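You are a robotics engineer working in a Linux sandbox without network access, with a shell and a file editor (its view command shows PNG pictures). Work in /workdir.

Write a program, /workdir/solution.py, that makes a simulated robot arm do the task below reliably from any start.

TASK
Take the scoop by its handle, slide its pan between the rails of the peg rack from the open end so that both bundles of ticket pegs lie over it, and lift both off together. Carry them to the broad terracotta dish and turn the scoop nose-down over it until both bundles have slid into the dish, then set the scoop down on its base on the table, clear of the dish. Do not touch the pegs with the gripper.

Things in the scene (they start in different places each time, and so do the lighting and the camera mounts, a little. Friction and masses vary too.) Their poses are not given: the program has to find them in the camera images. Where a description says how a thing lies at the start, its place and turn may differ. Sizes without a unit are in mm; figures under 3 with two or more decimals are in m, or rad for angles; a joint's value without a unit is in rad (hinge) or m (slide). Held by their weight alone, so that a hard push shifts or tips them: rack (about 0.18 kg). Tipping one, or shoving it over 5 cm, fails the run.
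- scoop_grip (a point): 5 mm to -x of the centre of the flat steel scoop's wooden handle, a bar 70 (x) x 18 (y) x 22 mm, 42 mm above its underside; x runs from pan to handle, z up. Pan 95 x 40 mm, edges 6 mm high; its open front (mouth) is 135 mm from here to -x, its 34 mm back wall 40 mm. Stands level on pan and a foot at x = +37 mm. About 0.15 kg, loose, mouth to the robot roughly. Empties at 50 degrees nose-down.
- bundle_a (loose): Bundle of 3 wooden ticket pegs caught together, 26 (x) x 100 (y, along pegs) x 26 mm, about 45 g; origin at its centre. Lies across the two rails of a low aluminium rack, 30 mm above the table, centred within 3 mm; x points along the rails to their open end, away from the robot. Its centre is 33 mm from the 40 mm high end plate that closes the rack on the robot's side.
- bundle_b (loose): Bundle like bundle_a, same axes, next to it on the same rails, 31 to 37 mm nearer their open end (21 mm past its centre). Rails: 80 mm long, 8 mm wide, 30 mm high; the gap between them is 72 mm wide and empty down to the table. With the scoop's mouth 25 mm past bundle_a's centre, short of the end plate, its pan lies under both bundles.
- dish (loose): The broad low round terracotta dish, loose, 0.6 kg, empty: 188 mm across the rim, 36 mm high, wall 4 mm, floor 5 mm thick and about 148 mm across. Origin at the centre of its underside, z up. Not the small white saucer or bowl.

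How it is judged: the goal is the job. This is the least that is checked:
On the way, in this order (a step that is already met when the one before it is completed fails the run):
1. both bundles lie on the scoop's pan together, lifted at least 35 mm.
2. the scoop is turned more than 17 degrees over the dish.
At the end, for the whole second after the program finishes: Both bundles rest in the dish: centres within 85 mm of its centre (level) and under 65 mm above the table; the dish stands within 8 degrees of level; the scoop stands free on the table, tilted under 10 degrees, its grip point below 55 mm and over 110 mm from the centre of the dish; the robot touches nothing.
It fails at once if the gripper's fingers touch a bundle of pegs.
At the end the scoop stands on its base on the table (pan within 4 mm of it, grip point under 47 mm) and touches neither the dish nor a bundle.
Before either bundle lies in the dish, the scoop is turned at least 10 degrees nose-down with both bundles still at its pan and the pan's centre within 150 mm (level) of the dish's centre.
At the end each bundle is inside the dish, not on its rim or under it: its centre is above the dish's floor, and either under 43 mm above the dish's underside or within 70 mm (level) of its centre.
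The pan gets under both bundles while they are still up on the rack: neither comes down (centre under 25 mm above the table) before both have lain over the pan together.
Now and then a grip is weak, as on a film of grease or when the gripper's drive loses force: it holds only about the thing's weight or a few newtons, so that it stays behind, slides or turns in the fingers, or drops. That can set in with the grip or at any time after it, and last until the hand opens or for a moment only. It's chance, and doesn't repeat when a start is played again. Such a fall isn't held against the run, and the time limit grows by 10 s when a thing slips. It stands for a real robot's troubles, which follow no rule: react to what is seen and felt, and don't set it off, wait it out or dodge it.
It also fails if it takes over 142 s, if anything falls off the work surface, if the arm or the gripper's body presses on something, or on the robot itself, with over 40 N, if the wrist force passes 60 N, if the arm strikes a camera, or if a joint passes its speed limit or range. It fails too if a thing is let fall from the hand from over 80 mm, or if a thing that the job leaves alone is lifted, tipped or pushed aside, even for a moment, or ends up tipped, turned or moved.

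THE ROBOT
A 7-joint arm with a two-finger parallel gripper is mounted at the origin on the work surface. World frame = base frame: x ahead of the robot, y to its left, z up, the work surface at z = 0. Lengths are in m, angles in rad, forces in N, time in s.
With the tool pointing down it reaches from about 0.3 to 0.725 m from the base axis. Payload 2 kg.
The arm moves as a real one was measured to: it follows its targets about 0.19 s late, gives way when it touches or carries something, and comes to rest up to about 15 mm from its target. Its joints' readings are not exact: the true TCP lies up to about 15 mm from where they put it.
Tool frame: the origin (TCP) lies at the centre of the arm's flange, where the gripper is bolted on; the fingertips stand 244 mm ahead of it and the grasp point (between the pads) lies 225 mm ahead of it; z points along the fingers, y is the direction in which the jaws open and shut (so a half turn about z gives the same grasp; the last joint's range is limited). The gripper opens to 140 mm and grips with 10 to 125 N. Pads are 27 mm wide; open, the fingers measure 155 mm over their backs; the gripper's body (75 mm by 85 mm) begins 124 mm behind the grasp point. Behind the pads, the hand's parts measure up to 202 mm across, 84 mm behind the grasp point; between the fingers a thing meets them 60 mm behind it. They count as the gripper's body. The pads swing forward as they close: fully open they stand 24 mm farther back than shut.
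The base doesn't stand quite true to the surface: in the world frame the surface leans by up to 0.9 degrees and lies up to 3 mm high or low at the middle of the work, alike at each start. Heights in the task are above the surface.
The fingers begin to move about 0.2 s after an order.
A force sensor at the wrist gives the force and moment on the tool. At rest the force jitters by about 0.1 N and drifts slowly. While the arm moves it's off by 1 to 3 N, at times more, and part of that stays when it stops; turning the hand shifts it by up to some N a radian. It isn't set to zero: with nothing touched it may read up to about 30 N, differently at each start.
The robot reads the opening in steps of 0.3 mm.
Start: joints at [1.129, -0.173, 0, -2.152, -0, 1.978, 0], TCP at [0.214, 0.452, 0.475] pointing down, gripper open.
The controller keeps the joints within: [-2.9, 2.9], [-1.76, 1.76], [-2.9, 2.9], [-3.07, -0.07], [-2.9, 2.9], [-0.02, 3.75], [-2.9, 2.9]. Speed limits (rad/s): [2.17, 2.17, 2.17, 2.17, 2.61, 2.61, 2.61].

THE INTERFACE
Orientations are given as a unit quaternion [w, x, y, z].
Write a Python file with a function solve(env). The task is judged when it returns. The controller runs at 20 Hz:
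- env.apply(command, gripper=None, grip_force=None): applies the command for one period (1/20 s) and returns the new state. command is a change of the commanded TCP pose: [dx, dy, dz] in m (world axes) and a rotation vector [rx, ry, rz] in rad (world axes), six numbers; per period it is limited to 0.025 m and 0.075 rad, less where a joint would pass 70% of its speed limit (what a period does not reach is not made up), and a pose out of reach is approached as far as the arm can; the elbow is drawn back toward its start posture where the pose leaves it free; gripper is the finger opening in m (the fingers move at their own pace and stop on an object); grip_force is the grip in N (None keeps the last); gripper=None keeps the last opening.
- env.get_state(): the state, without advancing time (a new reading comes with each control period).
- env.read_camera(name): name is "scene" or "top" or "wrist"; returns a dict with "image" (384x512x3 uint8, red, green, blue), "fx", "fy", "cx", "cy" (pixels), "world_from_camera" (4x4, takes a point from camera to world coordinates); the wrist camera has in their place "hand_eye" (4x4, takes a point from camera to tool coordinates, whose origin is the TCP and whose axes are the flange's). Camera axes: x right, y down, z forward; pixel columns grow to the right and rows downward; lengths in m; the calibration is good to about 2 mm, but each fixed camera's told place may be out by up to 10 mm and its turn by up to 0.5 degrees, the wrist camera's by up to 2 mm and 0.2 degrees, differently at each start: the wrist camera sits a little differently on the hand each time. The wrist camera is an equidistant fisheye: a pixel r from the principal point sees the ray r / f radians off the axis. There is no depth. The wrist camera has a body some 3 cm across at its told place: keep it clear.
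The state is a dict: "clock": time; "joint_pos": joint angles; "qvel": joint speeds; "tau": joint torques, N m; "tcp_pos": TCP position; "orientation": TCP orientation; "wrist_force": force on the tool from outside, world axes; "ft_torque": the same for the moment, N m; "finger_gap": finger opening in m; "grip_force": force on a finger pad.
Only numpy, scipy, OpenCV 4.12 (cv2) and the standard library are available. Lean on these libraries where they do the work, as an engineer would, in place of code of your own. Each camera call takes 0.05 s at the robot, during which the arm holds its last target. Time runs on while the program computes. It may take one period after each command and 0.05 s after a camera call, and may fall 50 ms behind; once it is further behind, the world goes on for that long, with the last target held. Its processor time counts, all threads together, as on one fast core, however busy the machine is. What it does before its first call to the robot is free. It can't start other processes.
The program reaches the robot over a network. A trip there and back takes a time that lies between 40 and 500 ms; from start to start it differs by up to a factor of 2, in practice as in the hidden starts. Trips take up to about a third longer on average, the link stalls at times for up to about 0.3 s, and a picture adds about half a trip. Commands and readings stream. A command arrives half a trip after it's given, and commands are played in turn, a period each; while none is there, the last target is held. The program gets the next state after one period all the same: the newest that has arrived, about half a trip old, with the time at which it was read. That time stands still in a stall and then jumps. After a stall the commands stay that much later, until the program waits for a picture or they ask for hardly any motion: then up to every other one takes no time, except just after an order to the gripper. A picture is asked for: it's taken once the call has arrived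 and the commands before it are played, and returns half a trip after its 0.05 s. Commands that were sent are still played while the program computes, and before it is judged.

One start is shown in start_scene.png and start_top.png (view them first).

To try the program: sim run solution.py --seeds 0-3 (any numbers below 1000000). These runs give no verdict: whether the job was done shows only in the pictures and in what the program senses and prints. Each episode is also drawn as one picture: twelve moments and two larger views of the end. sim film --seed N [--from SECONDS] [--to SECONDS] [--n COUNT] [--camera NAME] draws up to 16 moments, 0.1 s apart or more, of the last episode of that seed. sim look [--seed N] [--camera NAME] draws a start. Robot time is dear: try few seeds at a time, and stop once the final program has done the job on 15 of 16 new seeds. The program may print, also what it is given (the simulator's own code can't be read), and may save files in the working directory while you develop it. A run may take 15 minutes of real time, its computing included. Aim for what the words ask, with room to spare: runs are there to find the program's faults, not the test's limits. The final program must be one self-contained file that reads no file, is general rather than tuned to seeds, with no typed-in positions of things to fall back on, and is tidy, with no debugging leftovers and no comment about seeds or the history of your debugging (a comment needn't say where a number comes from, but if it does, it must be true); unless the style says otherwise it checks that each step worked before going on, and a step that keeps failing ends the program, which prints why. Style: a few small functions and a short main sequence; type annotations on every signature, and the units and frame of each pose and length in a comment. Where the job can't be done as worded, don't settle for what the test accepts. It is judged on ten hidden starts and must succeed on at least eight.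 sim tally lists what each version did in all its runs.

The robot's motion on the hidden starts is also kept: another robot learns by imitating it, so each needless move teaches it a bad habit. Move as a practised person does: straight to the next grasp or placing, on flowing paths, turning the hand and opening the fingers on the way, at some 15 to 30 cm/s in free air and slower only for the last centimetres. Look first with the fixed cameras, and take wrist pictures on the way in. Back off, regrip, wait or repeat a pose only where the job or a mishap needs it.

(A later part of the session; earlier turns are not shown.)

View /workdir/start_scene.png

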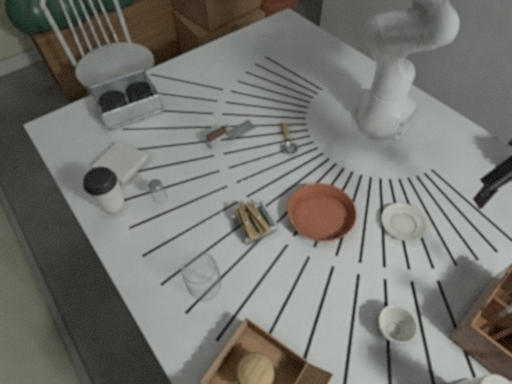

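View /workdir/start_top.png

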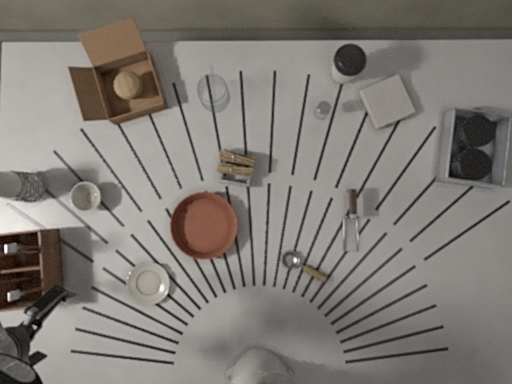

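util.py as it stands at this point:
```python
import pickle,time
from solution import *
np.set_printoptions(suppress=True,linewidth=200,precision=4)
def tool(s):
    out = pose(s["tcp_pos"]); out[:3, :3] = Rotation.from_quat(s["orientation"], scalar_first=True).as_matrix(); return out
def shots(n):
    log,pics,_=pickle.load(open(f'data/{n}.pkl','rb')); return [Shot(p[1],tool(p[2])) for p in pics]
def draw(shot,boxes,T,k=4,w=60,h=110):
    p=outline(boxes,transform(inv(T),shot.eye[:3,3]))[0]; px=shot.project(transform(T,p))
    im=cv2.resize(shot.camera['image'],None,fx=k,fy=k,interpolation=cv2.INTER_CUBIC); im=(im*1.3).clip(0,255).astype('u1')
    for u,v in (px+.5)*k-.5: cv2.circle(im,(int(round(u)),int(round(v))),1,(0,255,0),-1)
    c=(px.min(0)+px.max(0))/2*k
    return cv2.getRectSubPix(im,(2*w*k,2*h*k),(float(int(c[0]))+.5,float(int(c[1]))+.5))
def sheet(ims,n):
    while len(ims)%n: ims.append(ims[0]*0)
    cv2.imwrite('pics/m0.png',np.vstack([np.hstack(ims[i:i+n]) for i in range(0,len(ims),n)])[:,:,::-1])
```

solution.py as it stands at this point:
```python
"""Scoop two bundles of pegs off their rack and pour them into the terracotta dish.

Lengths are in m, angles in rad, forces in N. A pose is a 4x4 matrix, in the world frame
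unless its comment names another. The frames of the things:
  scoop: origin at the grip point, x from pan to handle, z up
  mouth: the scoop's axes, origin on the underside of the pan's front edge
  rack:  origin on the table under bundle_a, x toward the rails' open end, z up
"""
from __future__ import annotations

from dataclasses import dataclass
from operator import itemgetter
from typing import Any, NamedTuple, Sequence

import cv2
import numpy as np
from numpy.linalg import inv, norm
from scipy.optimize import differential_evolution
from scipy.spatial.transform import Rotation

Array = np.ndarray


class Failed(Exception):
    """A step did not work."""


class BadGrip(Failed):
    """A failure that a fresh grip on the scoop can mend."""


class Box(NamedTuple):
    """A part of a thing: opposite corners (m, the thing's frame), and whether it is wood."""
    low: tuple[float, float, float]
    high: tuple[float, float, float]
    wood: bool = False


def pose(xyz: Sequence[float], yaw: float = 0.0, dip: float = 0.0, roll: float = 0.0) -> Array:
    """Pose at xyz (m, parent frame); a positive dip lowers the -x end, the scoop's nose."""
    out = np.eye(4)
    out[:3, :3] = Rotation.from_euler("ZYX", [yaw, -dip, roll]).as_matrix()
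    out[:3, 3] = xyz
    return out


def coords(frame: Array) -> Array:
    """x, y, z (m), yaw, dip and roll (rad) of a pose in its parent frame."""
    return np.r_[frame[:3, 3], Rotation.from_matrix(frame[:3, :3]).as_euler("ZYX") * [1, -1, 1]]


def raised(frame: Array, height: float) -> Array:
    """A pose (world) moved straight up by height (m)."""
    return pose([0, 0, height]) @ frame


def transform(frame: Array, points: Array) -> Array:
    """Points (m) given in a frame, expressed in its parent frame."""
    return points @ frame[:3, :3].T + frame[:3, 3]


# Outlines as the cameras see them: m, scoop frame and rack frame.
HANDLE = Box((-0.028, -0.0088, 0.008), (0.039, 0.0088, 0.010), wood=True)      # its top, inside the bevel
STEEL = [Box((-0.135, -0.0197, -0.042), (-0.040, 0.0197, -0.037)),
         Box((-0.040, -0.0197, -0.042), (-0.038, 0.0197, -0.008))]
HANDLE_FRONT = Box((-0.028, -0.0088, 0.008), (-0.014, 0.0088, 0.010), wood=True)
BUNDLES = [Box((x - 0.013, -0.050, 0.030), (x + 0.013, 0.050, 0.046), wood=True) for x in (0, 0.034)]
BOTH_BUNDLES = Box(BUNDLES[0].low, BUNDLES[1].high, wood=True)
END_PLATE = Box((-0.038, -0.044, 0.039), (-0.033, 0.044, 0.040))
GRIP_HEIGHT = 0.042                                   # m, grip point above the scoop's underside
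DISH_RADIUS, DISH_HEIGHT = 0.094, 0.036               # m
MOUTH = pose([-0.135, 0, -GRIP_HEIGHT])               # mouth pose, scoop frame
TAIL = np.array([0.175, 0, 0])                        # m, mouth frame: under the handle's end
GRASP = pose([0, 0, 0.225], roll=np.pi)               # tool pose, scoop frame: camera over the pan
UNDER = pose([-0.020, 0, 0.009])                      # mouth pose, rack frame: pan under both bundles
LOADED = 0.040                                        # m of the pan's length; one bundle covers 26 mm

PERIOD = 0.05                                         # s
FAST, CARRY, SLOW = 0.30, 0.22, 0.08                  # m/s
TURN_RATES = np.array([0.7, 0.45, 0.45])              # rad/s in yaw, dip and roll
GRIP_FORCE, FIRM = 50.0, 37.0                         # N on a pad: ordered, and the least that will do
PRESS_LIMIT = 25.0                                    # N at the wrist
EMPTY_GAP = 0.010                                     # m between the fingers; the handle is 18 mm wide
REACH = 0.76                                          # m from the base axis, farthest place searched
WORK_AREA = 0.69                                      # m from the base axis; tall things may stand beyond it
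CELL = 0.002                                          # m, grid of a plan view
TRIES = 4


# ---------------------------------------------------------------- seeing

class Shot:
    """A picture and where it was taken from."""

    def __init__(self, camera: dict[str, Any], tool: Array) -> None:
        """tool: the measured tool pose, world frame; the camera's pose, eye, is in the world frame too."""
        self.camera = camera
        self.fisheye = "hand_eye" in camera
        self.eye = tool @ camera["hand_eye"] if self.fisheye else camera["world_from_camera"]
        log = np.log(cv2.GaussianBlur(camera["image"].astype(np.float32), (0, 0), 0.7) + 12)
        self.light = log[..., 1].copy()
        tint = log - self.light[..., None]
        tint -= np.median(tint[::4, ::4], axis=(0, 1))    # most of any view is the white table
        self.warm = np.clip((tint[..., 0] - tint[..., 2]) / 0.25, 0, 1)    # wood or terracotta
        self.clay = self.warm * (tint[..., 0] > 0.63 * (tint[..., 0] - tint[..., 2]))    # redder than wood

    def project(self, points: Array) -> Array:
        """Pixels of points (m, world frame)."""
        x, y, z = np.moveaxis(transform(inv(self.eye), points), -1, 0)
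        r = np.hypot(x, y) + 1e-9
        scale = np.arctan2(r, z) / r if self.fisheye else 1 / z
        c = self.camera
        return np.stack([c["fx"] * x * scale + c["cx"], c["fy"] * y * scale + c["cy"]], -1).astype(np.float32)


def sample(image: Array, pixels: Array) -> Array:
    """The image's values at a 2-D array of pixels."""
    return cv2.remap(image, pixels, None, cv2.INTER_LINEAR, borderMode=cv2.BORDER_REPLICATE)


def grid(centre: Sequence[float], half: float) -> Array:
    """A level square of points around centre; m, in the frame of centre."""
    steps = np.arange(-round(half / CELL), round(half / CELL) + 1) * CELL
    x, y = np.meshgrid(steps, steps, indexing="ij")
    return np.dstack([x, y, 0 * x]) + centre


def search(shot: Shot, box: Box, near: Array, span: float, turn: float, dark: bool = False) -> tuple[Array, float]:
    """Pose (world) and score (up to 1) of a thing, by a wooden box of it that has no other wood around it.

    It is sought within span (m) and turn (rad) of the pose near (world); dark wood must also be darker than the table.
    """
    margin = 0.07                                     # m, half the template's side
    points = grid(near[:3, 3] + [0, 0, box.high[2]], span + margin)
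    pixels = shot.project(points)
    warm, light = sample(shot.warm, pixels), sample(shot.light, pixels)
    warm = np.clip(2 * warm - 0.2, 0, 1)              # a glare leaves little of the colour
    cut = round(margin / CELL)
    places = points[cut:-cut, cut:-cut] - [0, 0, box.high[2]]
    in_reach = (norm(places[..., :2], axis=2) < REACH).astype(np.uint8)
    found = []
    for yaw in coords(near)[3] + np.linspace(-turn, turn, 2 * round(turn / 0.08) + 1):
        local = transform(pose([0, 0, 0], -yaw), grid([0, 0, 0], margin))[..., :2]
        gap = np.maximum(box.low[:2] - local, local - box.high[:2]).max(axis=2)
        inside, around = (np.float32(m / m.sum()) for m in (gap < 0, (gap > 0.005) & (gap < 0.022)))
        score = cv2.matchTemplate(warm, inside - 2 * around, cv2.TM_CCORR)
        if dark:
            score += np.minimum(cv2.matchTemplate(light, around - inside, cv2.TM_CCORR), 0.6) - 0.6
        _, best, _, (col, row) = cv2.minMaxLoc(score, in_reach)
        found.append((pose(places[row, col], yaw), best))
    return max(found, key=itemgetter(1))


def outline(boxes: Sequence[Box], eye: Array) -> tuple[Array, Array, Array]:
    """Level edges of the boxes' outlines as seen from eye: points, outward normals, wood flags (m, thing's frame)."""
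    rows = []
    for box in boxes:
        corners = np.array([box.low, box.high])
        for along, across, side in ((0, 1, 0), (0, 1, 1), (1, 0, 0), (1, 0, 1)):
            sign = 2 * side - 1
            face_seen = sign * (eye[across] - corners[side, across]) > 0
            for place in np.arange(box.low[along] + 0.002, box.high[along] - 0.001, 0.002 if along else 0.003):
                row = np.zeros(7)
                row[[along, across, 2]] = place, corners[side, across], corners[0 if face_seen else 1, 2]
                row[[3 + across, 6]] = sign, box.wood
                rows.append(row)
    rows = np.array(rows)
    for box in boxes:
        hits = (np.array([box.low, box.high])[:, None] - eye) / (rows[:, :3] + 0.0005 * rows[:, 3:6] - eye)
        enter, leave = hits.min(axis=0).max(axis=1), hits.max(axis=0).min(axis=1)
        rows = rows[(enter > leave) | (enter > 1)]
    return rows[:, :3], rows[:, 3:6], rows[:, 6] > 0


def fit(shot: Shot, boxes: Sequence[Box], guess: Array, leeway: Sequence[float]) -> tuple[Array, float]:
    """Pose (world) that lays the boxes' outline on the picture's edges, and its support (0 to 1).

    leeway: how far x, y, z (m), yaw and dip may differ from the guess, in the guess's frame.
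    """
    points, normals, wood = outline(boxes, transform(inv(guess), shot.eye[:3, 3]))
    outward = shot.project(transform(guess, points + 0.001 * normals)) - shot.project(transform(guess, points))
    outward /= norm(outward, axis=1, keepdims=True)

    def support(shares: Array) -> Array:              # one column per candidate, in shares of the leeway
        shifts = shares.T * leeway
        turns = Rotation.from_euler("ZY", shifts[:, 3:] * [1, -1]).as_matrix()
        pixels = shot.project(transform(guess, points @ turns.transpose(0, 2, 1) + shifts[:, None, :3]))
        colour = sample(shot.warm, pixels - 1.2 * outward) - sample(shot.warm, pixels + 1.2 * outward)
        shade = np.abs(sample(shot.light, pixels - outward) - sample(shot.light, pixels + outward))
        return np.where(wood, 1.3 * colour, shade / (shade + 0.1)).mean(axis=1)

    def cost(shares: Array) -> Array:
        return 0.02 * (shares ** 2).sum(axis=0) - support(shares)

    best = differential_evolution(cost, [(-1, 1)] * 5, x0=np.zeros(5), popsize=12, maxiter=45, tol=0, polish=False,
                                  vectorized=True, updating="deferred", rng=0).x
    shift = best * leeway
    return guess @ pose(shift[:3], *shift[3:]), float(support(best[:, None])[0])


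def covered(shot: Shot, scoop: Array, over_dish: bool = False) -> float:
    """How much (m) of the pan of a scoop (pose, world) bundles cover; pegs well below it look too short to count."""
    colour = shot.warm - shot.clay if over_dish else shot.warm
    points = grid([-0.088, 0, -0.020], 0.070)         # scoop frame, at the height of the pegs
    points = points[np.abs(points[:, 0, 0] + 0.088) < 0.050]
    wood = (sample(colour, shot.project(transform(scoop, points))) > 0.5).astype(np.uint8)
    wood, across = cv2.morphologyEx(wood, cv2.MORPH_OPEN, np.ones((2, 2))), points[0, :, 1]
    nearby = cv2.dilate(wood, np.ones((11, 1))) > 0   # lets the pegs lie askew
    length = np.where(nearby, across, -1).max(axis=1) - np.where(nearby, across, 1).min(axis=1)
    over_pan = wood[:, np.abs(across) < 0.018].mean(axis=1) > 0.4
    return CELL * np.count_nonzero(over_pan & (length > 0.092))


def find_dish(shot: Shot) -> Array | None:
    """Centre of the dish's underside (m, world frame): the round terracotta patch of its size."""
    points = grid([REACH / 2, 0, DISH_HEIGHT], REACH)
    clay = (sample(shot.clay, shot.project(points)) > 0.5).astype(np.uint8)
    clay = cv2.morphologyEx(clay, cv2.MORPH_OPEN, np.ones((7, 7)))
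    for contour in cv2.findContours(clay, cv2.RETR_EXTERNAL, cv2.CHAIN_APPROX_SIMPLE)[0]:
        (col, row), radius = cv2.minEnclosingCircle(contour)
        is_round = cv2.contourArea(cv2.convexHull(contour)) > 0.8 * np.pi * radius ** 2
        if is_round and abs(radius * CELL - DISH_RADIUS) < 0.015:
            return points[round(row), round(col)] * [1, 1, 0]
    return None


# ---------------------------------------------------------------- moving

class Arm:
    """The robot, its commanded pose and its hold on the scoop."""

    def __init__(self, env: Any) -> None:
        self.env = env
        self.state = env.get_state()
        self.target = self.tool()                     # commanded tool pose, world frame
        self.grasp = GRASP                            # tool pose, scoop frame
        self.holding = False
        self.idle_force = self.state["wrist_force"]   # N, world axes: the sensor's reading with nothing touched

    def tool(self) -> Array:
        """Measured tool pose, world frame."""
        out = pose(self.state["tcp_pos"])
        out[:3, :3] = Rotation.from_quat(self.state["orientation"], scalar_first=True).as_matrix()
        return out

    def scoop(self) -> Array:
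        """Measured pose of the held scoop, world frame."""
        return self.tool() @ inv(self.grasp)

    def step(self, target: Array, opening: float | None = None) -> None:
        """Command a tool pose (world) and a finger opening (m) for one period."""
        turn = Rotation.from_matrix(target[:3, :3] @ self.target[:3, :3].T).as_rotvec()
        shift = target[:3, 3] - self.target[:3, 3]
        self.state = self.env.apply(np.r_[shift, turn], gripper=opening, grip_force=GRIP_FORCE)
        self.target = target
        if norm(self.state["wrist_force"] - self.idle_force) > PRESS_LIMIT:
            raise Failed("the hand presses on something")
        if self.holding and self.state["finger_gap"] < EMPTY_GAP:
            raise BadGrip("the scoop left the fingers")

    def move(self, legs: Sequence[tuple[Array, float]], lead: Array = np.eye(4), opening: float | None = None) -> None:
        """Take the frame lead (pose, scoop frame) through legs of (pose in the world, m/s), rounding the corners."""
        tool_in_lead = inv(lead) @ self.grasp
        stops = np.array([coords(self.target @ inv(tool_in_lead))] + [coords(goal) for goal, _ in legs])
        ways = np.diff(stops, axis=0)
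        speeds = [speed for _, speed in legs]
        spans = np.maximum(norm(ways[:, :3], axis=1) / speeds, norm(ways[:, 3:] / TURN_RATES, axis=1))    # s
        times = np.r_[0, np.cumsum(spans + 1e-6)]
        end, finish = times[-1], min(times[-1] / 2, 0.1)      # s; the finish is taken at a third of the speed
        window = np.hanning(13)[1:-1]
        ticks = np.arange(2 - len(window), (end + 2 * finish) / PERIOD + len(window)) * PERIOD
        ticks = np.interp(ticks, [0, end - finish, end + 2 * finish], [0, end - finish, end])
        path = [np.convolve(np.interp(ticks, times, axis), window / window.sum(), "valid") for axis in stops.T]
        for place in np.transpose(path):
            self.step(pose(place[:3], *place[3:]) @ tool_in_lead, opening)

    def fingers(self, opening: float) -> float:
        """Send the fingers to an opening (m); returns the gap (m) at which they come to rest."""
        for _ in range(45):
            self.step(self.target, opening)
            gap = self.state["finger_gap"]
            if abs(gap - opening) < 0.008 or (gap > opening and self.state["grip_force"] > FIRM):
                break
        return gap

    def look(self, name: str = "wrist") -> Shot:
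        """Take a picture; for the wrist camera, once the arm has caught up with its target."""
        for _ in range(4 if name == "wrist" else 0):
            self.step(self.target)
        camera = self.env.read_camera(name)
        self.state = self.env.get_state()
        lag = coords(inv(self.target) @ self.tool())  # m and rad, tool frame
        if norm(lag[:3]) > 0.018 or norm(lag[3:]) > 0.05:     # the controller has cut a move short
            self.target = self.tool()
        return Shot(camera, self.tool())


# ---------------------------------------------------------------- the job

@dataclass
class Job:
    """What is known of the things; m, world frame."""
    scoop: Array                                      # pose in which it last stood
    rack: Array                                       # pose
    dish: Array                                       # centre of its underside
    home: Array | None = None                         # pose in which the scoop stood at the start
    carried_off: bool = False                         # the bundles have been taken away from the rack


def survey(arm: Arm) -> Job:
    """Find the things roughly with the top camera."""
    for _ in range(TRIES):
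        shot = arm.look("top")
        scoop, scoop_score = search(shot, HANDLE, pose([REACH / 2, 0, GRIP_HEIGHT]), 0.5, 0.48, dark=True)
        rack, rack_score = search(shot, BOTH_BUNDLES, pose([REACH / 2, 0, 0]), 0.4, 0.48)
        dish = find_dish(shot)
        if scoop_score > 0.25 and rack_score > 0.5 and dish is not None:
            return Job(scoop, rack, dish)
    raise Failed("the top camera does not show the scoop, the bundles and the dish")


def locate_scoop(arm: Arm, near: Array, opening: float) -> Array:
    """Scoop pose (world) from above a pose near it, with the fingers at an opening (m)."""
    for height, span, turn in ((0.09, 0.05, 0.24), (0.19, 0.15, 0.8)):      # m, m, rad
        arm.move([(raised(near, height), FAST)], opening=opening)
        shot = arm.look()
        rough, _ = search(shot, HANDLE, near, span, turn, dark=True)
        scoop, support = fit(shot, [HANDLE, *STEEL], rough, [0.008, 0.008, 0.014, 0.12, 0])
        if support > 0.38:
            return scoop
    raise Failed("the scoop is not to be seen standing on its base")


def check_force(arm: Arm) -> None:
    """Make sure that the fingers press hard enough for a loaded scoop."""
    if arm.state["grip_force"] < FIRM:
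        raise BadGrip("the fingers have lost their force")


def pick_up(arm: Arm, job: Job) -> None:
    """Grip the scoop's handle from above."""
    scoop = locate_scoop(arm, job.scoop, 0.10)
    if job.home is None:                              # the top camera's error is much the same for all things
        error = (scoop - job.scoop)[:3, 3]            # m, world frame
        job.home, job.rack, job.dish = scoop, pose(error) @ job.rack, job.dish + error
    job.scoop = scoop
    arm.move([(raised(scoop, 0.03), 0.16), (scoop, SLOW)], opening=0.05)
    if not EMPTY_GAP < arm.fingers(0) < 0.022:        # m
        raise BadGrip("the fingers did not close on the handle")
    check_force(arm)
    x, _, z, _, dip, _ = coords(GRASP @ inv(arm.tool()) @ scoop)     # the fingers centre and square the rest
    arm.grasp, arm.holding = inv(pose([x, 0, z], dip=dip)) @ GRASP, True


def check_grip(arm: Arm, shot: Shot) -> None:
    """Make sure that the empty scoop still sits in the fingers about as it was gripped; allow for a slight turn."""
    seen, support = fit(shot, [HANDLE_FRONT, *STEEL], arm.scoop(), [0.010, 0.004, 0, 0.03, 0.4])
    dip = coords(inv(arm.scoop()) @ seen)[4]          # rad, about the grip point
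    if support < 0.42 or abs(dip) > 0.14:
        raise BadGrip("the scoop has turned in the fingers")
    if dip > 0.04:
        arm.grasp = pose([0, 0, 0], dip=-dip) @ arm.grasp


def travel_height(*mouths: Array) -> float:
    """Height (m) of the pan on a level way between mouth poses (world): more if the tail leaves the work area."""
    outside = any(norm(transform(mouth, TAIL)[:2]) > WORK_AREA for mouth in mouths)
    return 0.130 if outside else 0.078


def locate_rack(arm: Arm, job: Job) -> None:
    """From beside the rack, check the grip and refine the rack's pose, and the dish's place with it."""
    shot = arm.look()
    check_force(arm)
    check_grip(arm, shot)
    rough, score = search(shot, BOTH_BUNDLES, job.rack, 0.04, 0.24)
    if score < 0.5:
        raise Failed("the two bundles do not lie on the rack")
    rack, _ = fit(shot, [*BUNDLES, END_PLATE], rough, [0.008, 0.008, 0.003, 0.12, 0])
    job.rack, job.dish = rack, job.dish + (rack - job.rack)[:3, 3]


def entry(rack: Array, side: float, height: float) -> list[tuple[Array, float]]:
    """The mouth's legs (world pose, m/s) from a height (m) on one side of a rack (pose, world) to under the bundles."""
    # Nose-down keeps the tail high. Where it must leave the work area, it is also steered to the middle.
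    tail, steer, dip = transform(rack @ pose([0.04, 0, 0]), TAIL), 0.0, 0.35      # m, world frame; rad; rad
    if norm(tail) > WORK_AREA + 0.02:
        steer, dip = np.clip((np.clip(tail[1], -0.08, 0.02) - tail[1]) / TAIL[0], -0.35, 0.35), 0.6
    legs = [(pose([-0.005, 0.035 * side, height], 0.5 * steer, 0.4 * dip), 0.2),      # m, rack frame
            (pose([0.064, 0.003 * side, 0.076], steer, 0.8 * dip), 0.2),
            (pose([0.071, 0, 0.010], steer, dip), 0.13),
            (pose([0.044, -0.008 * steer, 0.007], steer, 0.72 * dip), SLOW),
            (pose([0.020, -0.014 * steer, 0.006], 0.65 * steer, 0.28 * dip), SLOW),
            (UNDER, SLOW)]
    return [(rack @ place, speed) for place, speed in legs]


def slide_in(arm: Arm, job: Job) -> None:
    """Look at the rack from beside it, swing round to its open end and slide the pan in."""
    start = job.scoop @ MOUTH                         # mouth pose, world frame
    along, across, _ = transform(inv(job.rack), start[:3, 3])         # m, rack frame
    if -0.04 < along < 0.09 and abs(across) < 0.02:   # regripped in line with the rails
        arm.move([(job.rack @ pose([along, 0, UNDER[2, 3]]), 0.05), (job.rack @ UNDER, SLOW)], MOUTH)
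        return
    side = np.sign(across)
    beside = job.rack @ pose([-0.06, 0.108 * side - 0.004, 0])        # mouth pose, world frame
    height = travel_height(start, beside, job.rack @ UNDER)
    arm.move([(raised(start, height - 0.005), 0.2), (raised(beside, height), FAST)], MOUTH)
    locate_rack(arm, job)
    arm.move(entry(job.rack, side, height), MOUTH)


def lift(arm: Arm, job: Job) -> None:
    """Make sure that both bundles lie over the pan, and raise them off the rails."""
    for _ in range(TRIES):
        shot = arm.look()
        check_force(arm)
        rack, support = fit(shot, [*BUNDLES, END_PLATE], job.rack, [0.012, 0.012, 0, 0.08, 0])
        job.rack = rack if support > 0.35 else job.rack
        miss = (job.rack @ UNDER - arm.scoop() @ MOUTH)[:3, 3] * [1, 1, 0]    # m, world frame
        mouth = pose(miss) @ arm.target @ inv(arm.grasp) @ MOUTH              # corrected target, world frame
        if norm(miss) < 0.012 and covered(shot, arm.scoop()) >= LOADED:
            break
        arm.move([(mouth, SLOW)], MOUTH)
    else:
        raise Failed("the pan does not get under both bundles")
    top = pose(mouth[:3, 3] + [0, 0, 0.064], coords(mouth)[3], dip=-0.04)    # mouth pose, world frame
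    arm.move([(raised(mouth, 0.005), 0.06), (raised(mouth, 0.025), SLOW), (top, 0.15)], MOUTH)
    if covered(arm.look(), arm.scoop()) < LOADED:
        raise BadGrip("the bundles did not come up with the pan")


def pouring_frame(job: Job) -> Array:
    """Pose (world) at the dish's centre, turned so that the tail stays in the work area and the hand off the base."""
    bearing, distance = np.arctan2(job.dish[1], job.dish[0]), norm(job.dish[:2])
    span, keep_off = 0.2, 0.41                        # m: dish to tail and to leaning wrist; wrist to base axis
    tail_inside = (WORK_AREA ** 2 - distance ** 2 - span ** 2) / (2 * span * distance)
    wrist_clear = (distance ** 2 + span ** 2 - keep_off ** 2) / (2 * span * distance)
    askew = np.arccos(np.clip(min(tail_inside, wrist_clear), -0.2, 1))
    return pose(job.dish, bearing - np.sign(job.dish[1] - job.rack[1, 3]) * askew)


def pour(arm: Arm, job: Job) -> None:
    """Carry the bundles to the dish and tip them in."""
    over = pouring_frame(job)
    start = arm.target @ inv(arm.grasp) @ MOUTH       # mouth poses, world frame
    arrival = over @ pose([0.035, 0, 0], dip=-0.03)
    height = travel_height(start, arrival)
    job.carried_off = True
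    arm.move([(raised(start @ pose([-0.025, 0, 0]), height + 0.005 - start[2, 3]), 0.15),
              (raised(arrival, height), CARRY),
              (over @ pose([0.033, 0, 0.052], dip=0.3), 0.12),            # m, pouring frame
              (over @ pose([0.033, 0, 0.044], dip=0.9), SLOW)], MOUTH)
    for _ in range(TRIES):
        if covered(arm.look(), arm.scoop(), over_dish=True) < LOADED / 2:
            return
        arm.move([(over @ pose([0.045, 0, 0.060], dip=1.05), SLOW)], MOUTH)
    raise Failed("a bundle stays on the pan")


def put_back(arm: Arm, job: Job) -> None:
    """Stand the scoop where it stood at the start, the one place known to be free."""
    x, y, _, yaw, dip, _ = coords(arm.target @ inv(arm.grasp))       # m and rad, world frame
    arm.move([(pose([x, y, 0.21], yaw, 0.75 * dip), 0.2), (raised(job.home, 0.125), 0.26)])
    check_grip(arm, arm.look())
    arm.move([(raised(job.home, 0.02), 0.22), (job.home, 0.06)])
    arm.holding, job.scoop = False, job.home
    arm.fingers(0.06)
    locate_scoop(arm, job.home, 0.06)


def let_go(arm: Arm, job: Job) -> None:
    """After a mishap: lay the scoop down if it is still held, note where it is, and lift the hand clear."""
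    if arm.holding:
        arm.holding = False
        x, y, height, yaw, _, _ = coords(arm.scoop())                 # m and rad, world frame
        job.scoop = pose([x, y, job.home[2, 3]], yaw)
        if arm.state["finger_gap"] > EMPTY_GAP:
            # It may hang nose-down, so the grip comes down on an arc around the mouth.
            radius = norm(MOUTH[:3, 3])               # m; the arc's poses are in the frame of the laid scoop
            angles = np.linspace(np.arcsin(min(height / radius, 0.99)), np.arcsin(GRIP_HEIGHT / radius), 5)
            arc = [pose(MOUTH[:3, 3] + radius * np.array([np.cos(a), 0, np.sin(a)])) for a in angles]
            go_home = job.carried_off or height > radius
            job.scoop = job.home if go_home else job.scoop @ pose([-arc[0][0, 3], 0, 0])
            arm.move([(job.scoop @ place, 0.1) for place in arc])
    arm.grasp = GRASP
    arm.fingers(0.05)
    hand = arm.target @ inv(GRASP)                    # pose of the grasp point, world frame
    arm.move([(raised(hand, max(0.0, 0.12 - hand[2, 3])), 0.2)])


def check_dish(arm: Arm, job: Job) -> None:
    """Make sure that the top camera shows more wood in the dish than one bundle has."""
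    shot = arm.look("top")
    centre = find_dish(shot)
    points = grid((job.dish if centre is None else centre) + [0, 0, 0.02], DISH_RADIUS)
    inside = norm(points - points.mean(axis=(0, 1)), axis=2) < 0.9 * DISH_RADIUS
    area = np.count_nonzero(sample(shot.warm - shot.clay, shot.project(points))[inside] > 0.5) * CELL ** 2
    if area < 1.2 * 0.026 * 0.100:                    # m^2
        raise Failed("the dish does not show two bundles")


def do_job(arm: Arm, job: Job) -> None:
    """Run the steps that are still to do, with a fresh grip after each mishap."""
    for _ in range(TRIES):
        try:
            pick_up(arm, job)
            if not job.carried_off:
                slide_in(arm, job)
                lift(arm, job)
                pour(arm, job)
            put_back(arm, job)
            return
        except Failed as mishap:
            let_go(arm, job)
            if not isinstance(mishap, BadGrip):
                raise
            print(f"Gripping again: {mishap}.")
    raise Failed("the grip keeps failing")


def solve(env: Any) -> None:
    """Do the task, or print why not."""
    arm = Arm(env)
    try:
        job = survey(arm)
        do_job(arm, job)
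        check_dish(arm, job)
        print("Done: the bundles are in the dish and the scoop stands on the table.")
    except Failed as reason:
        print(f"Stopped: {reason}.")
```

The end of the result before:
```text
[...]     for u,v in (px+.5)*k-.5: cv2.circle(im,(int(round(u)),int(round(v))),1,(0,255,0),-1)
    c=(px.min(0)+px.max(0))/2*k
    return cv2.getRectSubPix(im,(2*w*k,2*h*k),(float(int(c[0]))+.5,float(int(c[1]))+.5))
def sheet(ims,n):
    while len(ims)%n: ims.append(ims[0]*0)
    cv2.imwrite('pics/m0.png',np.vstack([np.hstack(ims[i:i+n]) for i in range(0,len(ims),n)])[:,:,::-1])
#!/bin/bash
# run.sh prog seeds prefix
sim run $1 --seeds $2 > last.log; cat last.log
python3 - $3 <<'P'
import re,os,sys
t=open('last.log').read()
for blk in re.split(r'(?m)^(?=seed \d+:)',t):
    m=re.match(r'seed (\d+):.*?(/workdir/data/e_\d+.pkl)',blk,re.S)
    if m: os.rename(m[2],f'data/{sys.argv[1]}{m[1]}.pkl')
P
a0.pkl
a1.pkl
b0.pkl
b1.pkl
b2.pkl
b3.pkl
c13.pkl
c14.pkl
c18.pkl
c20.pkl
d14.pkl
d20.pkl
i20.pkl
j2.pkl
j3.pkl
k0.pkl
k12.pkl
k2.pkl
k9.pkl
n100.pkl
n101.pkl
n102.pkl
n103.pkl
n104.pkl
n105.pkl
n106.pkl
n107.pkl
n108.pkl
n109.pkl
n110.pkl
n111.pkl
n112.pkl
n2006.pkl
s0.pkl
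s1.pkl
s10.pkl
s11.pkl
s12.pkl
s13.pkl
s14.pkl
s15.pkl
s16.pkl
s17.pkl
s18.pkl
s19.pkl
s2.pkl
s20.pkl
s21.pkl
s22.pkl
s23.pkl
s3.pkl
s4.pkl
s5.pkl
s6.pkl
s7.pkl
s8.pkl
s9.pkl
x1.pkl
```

```bash
cd /workdir && cat > u1.py <<'E'
from util import *
for sh in shots('n2006'):
    r,q=search(sh,BOTH_BUNDLES,pose([.38,0,0]),.4,.48); sc,s1=search(sh,HANDLE,pose([.38,0,.042]),.5,.48,True)
    print(coords(sc),s1,coords(r),q,find_dish(sh), sh.project(sc[None,:3,3]))
im=sh.camera['image']; print(im[150:178:3,137:145].reshape(-1,3).mean(0), im[158:170,140], np.median(im,(0,1)))
a=[cv2.resize(x[130:230,100:200],None,fx=5,fy=5,interpolation=cv2.INTER_NEAREST) for x in (im,(np.dstack([sh.warm]*3)*255).astype('u1'))]
sheet(a,2)
E
python3 u1.py
```

View /workdir/pics/m0.png

```text
[ 0.582  0.102  0.042  0.08  -0.     0.   ] 0.06998276710510254 [ 0.572  0.068  0.     0.    -0.     0.   ] 0.9465633630752563 [ 0.572 -0.302  0.   ] [[226.7207 156.4485]]
[ 0.582  0.102  0.042  0.08  -0.     0.   ] 0.06765788793563843 [ 0.572  0.068  0.     0.    -0.     0.   ] 0.9467914700508118 [ 0.572 -0.302  0.   ] [[226.7207 156.4485]]
[ 0.582  0.102  0.042  0.08  -0.     0.   ] 0.07052287459373474 [ 0.572  0.068  0.     0.    -0.     0.   ] 0.9463436603546143 [ 0.572 -0.302  0.   ] [[226.7207 156.4485]]
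[ 0.582  0.102  0.042  0.08  -0.     0.   ] 0.07164895534515381 [ 0.572  0.068  0.     0.    -0.     0.   ] 0.9460029602050781 [ 0.572 -0.302  0.   ] [[226.7207 156.4485]]
[118.7375 112.325  109.25  ] [[114 105 101]
 [113 104 100]
 [114 105 101]
 [115 106 101]
 [112 102  98]
 [114 105 100]
 [114 105 100]
 [106  97  93]
 [108  98  94]
 [104  95  91]
 [105  96  92]
 [ 97  88  84]] [143. 141. 138.]
```

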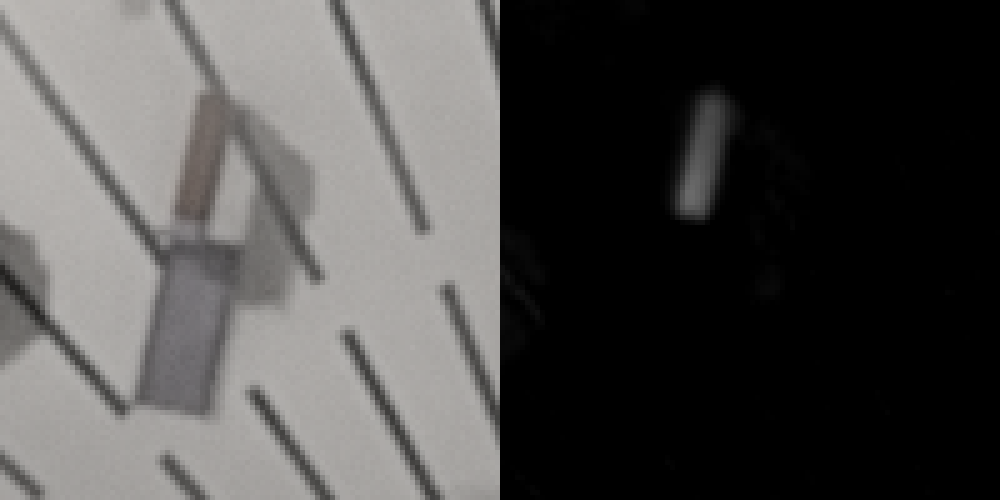

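```bash
cd /workdir && mkdir -p looks && time (for s in $(seq 3000 3119); do f=$(sim look --seed $s --camera top | sed 's/picture: //'); mv $f looks/$s.png; done); ls looks | wc -l; python3 -c "
import cv2;print(cv2.imread('looks/3000.png').shape)"
```

```text
120
(384, 512, 3)

real	3m41.150s
user	0m3.243s
sys	0m0.887s
```

```bash
cd /workdir && cat > u2.py <<'E'
from util import *
import glob
cam=dict(shots('n2006')[0].camera)
def load():
    o={}
    for f in sorted(glob.glob('looks/*.png')):
        c=dict(cam); c['image']=cv2.imread(f)[:,:,::-1].copy(); o[f[6:-4]]=c
    for i in range(24): o[f's{i}']=pickle.load(open(f'data/s{i}.pkl','rb'))['top']
    o['2006']=cam
    return o
def wipe(sh,T,r):
    c=dict(sh.camera); im=c['image'].copy(); u,v=sh.project(T[None,:3,3])[0]; cv2.circle(im,(int(u),int(v)),r,np.median(im,(0,1)).tolist(),-1); c['image']=im; return Shot(c,None)
if __name__=='__main__':
  R=[]
  for n,c in load().items():
    sh=Shot(c,None); di=find_dish(sh)
    r,q=search(sh,BOTH_BUNDLES,pose([.38,0,0]),.4,.48); _,q2=search(wipe(sh,r,25),BOTH_BUNDLES,pose([.38,0,0]),.4,.48)
    sc,s1=search(sh,HANDLE,pose([.38,0,.042]),.5,.48,True); s2c,s2=search(wipe(sh,sc,18),HANDLE,pose([.38,0,.042]),.5,.48,True)
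    R.append((s1,s2,q,q2,di is not None,n,coords(sc),coords(r),di))
  pickle.dump(R,open('R.pkl','wb'))
  for x in sorted(R,key=lambda x:x[0])[:14]: print(np.round(x[:5],2),x[5],x[6][[0,1,3]])
  print('false scoop',sorted([(round(x[1],2),x[5]) for x in R])[-5:])
  print('rack',sorted([(round(x[2],2),x[5]) for x in R])[:5],sorted([(round(x[3],2),x[5]) for x in R])[-5:])
  print('nodish',[x[5] for x in R if not x[4]])
  for k in (6,7): A=np.array([x[k] for x in R if x[0]>.25]); print(A.min(0),A.max(0),norm(A[:,:2],axis=1).max())
E
python3 u2.py
```

```text
[0.07 0.27 0.95 0.33 1.  ] 2006 [0.582 0.102 0.08 ]
[ 0.31 -0.01  0.91  0.32  1.  ] 3111 [ 0.498 -0.416 -0.48 ]
[ 0.32 -0.04  0.93  0.28  1.  ] 3055 [ 0.436 -0.216 -0.16 ]
[0.34 0.02 0.93 0.29 1.  ] 3080 [ 0.646 -0.122  0.32 ]
[0.37 0.17 0.9  0.25 1.  ] 3000 [0.528 0.232 0.16 ]
[0.43 0.03 0.92 0.28 1.  ] 3036 [ 0.53   0.308 -0.16 ]
[ 0.47 -0.06  0.92  0.27  1.  ] 3092 [ 0.578 -0.136  0.48 ]
[0.49 0.03 0.84 0.24 1.  ] 3004 [ 0.494 -0.284  0.   ]
[0.49 0.03 0.91 0.32 1.  ] 3008 [0.616 0.208 0.   ]
[ 0.52 -0.03  0.93  0.3   1.  ] 3013 [ 0.518 -0.256 -0.16 ]
[0.54 0.04 0.91 0.26 1.  ] 3115 [ 0.646 -0.268 -0.08 ]
[0.54 0.01 0.89 0.31 1.  ] s21 [ 0.548  0.19  -0.08 ]
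[ 0.55 -0.01  0.93  0.32  1.  ] 3016 [0.554 0.244 0.24 ]
[0.55 0.12 0.89 0.25 1.  ] 3043 [ 0.544 -0.242  0.   ]
false scoop [(0.2, '3078'), (0.2, '3100'), (0.2, '3103'), (0.23, '3096'), (0.27, '2006')]
rack [(0.84, '3004'), (0.85, '3011'), (0.86, 's11'), (0.88, '3079'), (0.88, '3103')] [(0.34, 's1'), (0.34, 's16'), (0.35, '3023'), (0.35, '3037'), (0.36, '3002')]
nodish []
[ 0.432 -0.416  0.042 -0.48  -0.     0.   ] [ 0.684  0.43   0.042  0.48  -0.     0.   ] 0.7261873036620786
[ 0.384 -0.144  0.    -0.48  -0.     0.   ] [ 0.616  0.142  0.     0.48  -0.     0.   ] 0.6181909090240651
```

```bash
cd /workdir && cat > u3.py <<'E'
from u2 import *
R=pickle.load(open('R.pkl','rb')); L=load(); ims=[]
for x in sorted(R,key=lambda x:x[0])[:18]:
    sh=Shot(L[x[5]],None); c=x[6]
    if x[5]=='2006': c=np.array([.55,.32,.042,-.2])
    T=pose(c[:3],c[3]); px=sh.project(transform(T,grid([-.04,0,0],.12)))
    im=sample(sh.camera['image'],px)[::-1,::-1][:,25:-25]; im=cv2.resize(im,None,fx=2.5,fy=2.5); cv2.putText(im,x[5],(3,15),0,.5,(255,0,0)); ims.append(im)
sheet(ims,6)
print(np.histogram([x[6][3] for x in R],np.arange(-.52,.53,.08))[0],np.histogram([x[7][3] for x in R],np.arange(-.52,.53,.08))[0])
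E
python3 u3.py
```

View /workdir/pics/m0.png

```text
[ 2  3 13 11 12 15 23 16 11 14 13  7  5] [ 1  3 10  8 22 15 18 29 13 13  6  5  2]
```

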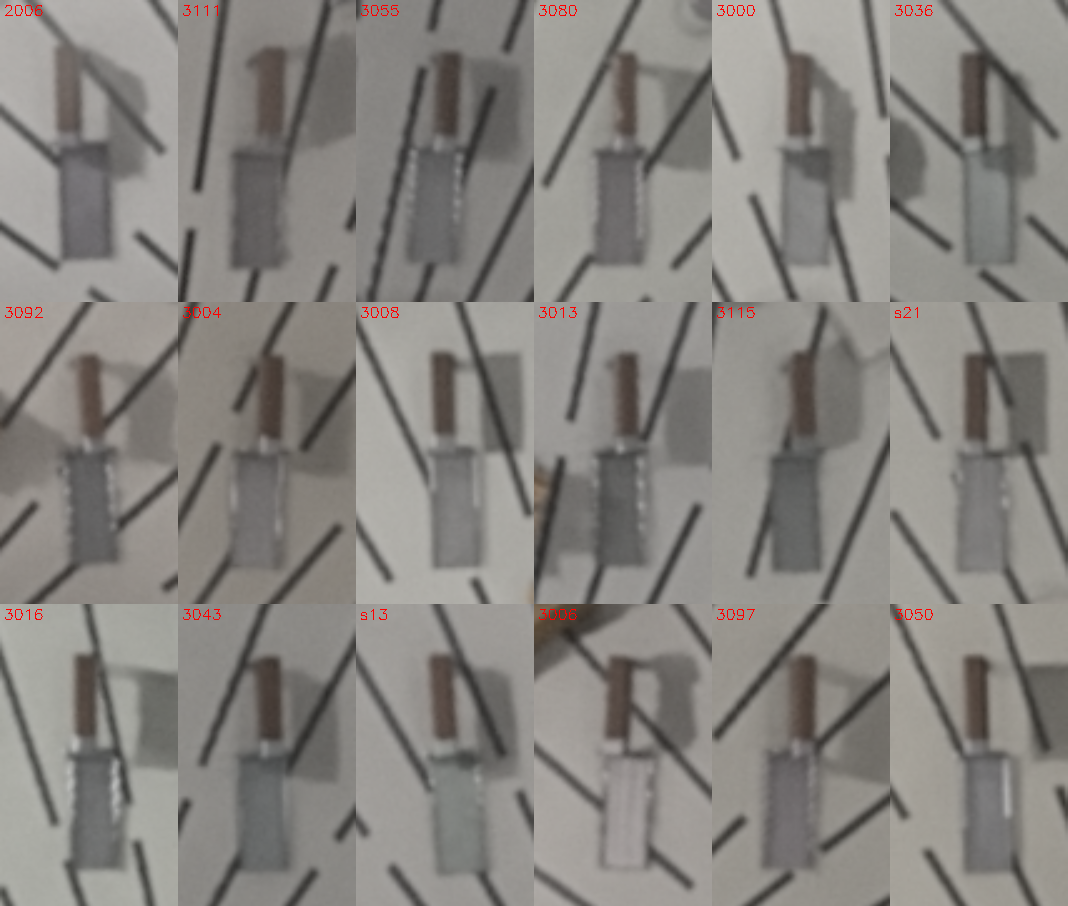

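```bash
cd /workdir && cat > u4.py <<'E'
from u2 import *
R={x[5]:x for x in pickle.load(open('R.pkl','rb'))}; L=load()
P=[(2,.2,.6,1,2),(4,.3,.6,1,2),(4,.3,.4,1,2),(4,.3,.4,2,2),(5,.4,.35,2,2),(5,.4,.5,1,2),(3,.2,.4,1.5,2),(4,.3,.4,1,3),(4,.3,.4,2,1.5),(4,.3,.3,2,2)]
res={p:[] for p in P}
box=HANDLE
for n,c in L.items():
    sh=Shot(c,None); true=R[n][6][:2] if n!='2006' else np.array([.55,.325])
    points=grid(np.array([.38,0,.052]),.57); px=sh.project(points); w0,light=sample(sh.warm,px),sample(sh.light,px)
    pl=points[35:-35,35:-35,:2]; d=norm(pl-true,axis=2); ok=norm(pl,axis=2)<REACH
    best={p:[-9,-9,None] for p in P}
    for yaw in np.linspace(-.48,.48,7):
        local = transform(pose([0, 0, 0], -yaw), grid([0, 0, 0], .07))[..., :2]
        gap = np.maximum(box.low[:2] - local, local - box.high[:2]).max(axis=2)
        inside, around = (np.float32(m / m.sum()) for m in (gap < 0, (gap > 0.005) & (gap < 0.022)))
        dk=cv2.matchTemplate(light, around - inside, cv2.TM_CCORR); C={}
        for p in P:
            k=(p[0],p[1],p[4])
            if k not in C: C[k]=cv2.matchTemplate(np.clip(p[0]*w0-p[1],0,1), inside - p[4] * around, cv2.TM_CCORR)
            s=C[k]+p[3]*(np.minimum(dk,p[2])-p[2])
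            best[p][0]=max(best[p][0],s[d<.03].max()); f=np.where(ok&(d>.06),s,-9)
            if f.max()>best[p][1]: best[p][1]=f.max(); best[p][2]=pl[np.unravel_index(f.argmax(),f.shape)]
    for p in P: res[p].append((*best[p],n))
for p in P:
    r=res[p]; print(p,'true',[(round(float(x[0]),2),x[3]) for x in sorted(r,key=lambda x:x[0])[:3]],'false',[(round(float(x[1]),2),x[3],x[2]) for x in sorted(r,key=lambda x:-x[1])[:3]],'gap %.2f'%min(x[0]-x[1] for x in r))
E
time python3 u4.py
```

```text
(2, 0.2, 0.6, 1, 2) true [(0.04, '2006'), (0.31, '3111'), (0.32, '3055')] false [(0.22, '3096', array([0.476, 0.044])), (0.2, '3078', array([0.538, 0.104])), (0.2, '3100', array([0.446, 0.024]))] gap -0.02
(4, 0.3, 0.6, 1, 2) true [(0.44, '2006'), (0.61, '3055'), (0.63, '3080')] false [(0.23, '3095', array([ 0.43 , -0.034])), (0.21, '3062', array([0.442, 0.426])), (0.17, '3061', array([0.418, 0.054]))] gap 0.40
(4, 0.3, 0.4, 1, 2) true [(0.64, '2006'), (0.81, '3055'), (0.83, '3080')] false [(0.43, '3095', array([ 0.43 , -0.034])), (0.41, '3062', array([0.442, 0.426])), (0.37, '3061', array([0.418, 0.054]))] gap 0.40
(4, 0.3, 0.4, 2, 2) true [(0.54, '2006'), (0.73, '3055'), (0.75, '3111')] false [(0.42, '3095', array([ 0.43 , -0.034])), (0.34, '3062', array([0.442, 0.426])), (0.32, '3001', array([0.494, 0.046]))] gap 0.49
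(5, 0.4, 0.35, 2, 2) true [(0.72, '2006'), (0.82, 's16'), (0.86, '3055')] false [(0.45, '3095', array([ 0.432, -0.034])), (0.41, '3046', array([0.49 , 0.454])), (0.4, '3062', array([0.442, 0.426]))] gap 0.50
(5, 0.4, 0.5, 1, 2) true [(0.62, '2006'), (0.74, '3055'), (0.76, '3080')] false [(0.34, '3095', array([ 0.43 , -0.034])), (0.28, '3061', array([0.418, 0.054])), (0.28, '3093', array([ 0.424, -0.136]))] gap 0.49
(3, 0.2, 0.4, 1.5, 2) true [(0.46, '2006'), (0.71, '3055'), (0.74, '3080')] false [(0.41, '3095', array([ 0.43 , -0.034])), (0.35, '3096', array([0.476, 0.044])), (0.34, '3001', array([0.496, 0.046]))] gap 0.30
(4, 0.3, 0.4, 1, 3) true [(0.64, '2006'), (0.76, 's16'), (0.81, '3055')] false [(0.21, '3046', array([0.49 , 0.454])), (0.18, '3062', array([0.442, 0.426])), (0.17, '3095', array([ 0.43 , -0.034]))] gap 0.64
(4, 0.3, 0.4, 2, 1.5) true [(0.54, '2006'), (0.73, '3055'), (0.75, '3111')] false [(0.55, '3095', array([ 0.43 , -0.034])), (0.48, '3001', array([0.494, 0.046])), (0.46, '3096', array([0.474, 0.042]))] gap 0.34
(4, 0.3, 0.3, 2, 2) true [(0.74, '2006'), (0.83, 's16'), (0.87, '3016')] false [(0.48, '3095', array([ 0.432, -0.032])), (0.47, '3062', array([0.442, 0.428])), (0.47, '3093', array([ 0.424, -0.136]))] gap 0.45

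real	0m33.204s
user	0m33.382s
sys	0m0.801s
```

```bash
cd /workdir && cp solution.py old72.py && python3 - <<'E'
s=open('solution.py').read()
s=s.replace("np.clip(2 * warm - 0.2, 0, 1)              #","np.clip(4 * warm - 0.3, 0, 1)              #")
s=s.replace("inside - 2 * around","inside - 3 * around").replace("cv2.TM_CCORR), 0.6) - 0.6","cv2.TM_CCORR), 0.4) - 0.4").replace("scoop_score > 0.25","scoop_score > 0.35")
open('solution.py','w').write(s)
E
cp R.pkl R0.pkl; python3 u2.py
cat > u5.py <<'E'
from util import *
import old72 as O, glob
R0={x[5]:x for x in pickle.load(open('R0.pkl','rb'))}; R={x[5]:x for x in pickle.load(open('R.pkl','rb'))}
print('top diffs',np.sort([norm(R[n][6][:2]-R0[n][6][:2]) for n in R])[-4:],np.sort([norm(R[n][7][:2]-R0[n][7][:2]) for n in R])[-4:])
for f in sorted(glob.glob('data/n1*.pkl')+glob.glob('data/[kdj]*.pkl')):
    n=f[5:-4]; S=shots(n); W=[s for s in S if s.fisheye]; top=S[0]
    sc,_=search(top,HANDLE,pose([.38,0,.042]),.5,.48,True); r,_=search(top,BOTH_BUNDLES,pose([.38,0,0]),.4,.48)
    o=n
    for sh,box,near,sp,dk in ((W[0],HANDLE,sc,.05,True),(W[1],BOTH_BUNDLES,r,.04,False),(W[-1],HANDLE,sc,.05,True)):
        a,q=search(sh,box,near,sp,.24,dk); b,q0=O.search(sh,box,near,sp,.24,dk)
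        o+=' | %.2f (%.2f) %s'%(q,q0,(coords(a)-coords(b))[[0,1,3]])
    print(o)
E
python3 u5.py
```

```text
[0.64 0.   0.89 0.39 1.  ] 2006 [ 0.558  0.332 -0.16 ]
[0.78 0.01 0.79 0.4  1.  ] s16 [0.638 0.298 0.4  ]
[0.81 0.02 0.92 0.35 1.  ] 3055 [ 0.436 -0.216 -0.24 ]
[0.83 0.   0.94 0.36 1.  ] 3080 [ 0.646 -0.122  0.32 ]
[0.85 0.01 0.78 0.38 1.  ] 3111 [ 0.498 -0.416 -0.48 ]
[0.85 0.03 0.85 0.34 1.  ] 3092 [ 0.578 -0.136  0.48 ]
[0.87 0.   0.83 0.38 1.  ] 3076 [ 0.502 -0.404 -0.16 ]
[0.88 0.   0.89 0.37 1.  ] 3008 [0.616 0.208 0.   ]
[0.88 0.11 0.96 0.32 1.  ] 3000 [0.528 0.232 0.16 ]
[ 0.88 -0.05  0.85  0.42  1.  ] 3016 [0.556 0.246 0.24 ]
[0.89 0.12 0.88 0.35 1.  ] 3036 [ 0.53   0.308 -0.16 ]
[0.89 0.02 0.87 0.36 1.  ] 3110 [0.494 0.366 0.4  ]
[0.9  0.05 0.92 0.39 1.  ] s8 [ 0.474 -0.356 -0.32 ]
[0.9  0.   0.92 0.35 1.  ] 3098 [0.45  0.428 0.48 ]
false scoop [(0.14, '3061'), (0.16, '3021'), (0.19, '3062'), (0.19, '3095'), (0.21, '3046')]
rack [(0.57, 's11'), (0.66, 's7'), (0.68, '3084'), (0.7, 's20'), (0.71, '3097')] [(0.41, '3065'), (0.41, '3117'), (0.42, '3016'), (0.43, '3002'), (0.47, '3062')]
nodish []
[ 0.432 -0.416  0.042 -0.48  -0.     0.   ] [ 0.684  0.43   0.042  0.48  -0.     0.   ] 0.7261873036620786
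[ 0.384 -0.144  0.    -0.48  -0.     0.   ] [ 0.616  0.144  0.     0.48  -0.     0.   ] 0.6181909090240651
top diffs [0.0028 0.0028 0.004  0.2312] [0.002  0.0028 0.0028 0.0028]
d14 | 0.91 (0.51) [0.   0.   0.08] | 0.92 (0.87) [0. 0. 0.] | 0.91 (0.51) [0.   0.   0.08]
d20 | 0.98 (0.88) [-0.002  0.     0.   ] | 0.90 (0.93) [0.002 0.    0.   ] | 0.96 (0.88) [ 0.     0.002 -0.08 ]
j2 | 0.98 (0.91) [0.002 0.    0.08 ] | 0.94 (0.92) [ 0.    -0.002  0.   ] | 0.00 (-0.16) [-0.006  0.     0.   ]
j3 | 0.99 (0.96) [0. 0. 0.] | 0.88 (0.87) [0. 0. 0.] | -0.25 (-0.45) [0. 0. 0.]
k0 | 0.98 (0.96) [0. 0. 0.] | 0.95 (0.93) [ 0.    -0.002  0.   ] | -0.13 (-0.33) [0. 0. 0.]
k12 | 0.97 (0.90) [0. 0. 0.] | 0.90 (0.90) [0.002 0.    0.   ] | 0.97 (0.91) [0. 0. 0.]
k2 | 0.99 (0.92) [0. 0. 0.] | 0.96 (0.93) [0. 0. 0.] | 0.98 (0.88) [0. 0. 0.]
k9 | 0.99 (0.75) [0. 0. 0.] | 0.94 (0.93) [0. 0. 0.] | -0.08 (-0.28) [0. 0. 0.]
n100 | 0.97 (0.83) [0. 0. 0.] | 0.89 (0.88) [0.002 0.    0.   ] | 0.98 (0.85) [0. 0. 0.]
n101 | 0.98 (0.92) [0. 0. 0.] | 0.87 (0.88) [0. 0. 0.] | 0.98 (0.94) [0. 0. 0.]
n102 | 0.97 (0.92) [0. 0. 0.] | 0.80 (0.80) [0. 0. 0.] | 0.98 (0.93) [0. 0. 0.]
n103 | 0.96 (0.75) [0. 0. 0.] | 0.47 (0.72) [0. 0. 0.] | 0.94 (0.72) [0. 0. 0.]
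n104 | 0.99 (0.79) [0. 0. 0.] | 0.95 (0.92) [ 0.002 -0.002  0.   ] | 0.97 (0.76) [0. 0. 0.]
n105 | 0.94 (0.89) [-0.002  0.     0.   ] | 0.89 (0.89) [0.002 0.    0.   ] | 0.96 (0.89) [0. 0. 0.]
n106 | 0.96 (0.65) [0. 0. 0.] | 0.97 (0.96) [0. 0. 0.] | 0.94 (0.65) [0. 0. 0.]
n107 | 0.98 (0.95) [0. 0. 0.] | 0.90 (0.90) [0. 0. 0.] | 0.99 (0.96) [0. 0. 0.]
n108 | 0.97 (0.86) [0.    0.002 0.   ] | 0.91 (0.90) [0. 0. 0.] | 0.95 (0.83) [0. 0. 0.]
n109 | 0.95 (0.79) [0.002 0.    0.   ] | 0.93 (0.92) [0. 0. 0.] | 0.96 (0.85) [0. 0. 0.]
n110 | 1.00 (0.91) [0. 0. 0.] | 0.90 (0.92) [0. 0. 0.] | 0.98 (0.89) [0.002 0.002 0.   ]
n111 | 0.97 (0.77) [0. 0. 0.] | 0.95 (0.92) [0. 0. 0.] | 0.96 (0.73) [-0.002  0.     0.08 ]
n112 | 0.99 (0.97) [0.    0.002 0.   ] | 0.92 (0.93) [0. 0. 0.] | 0.99 (0.97) [0. 0. 0.]
```

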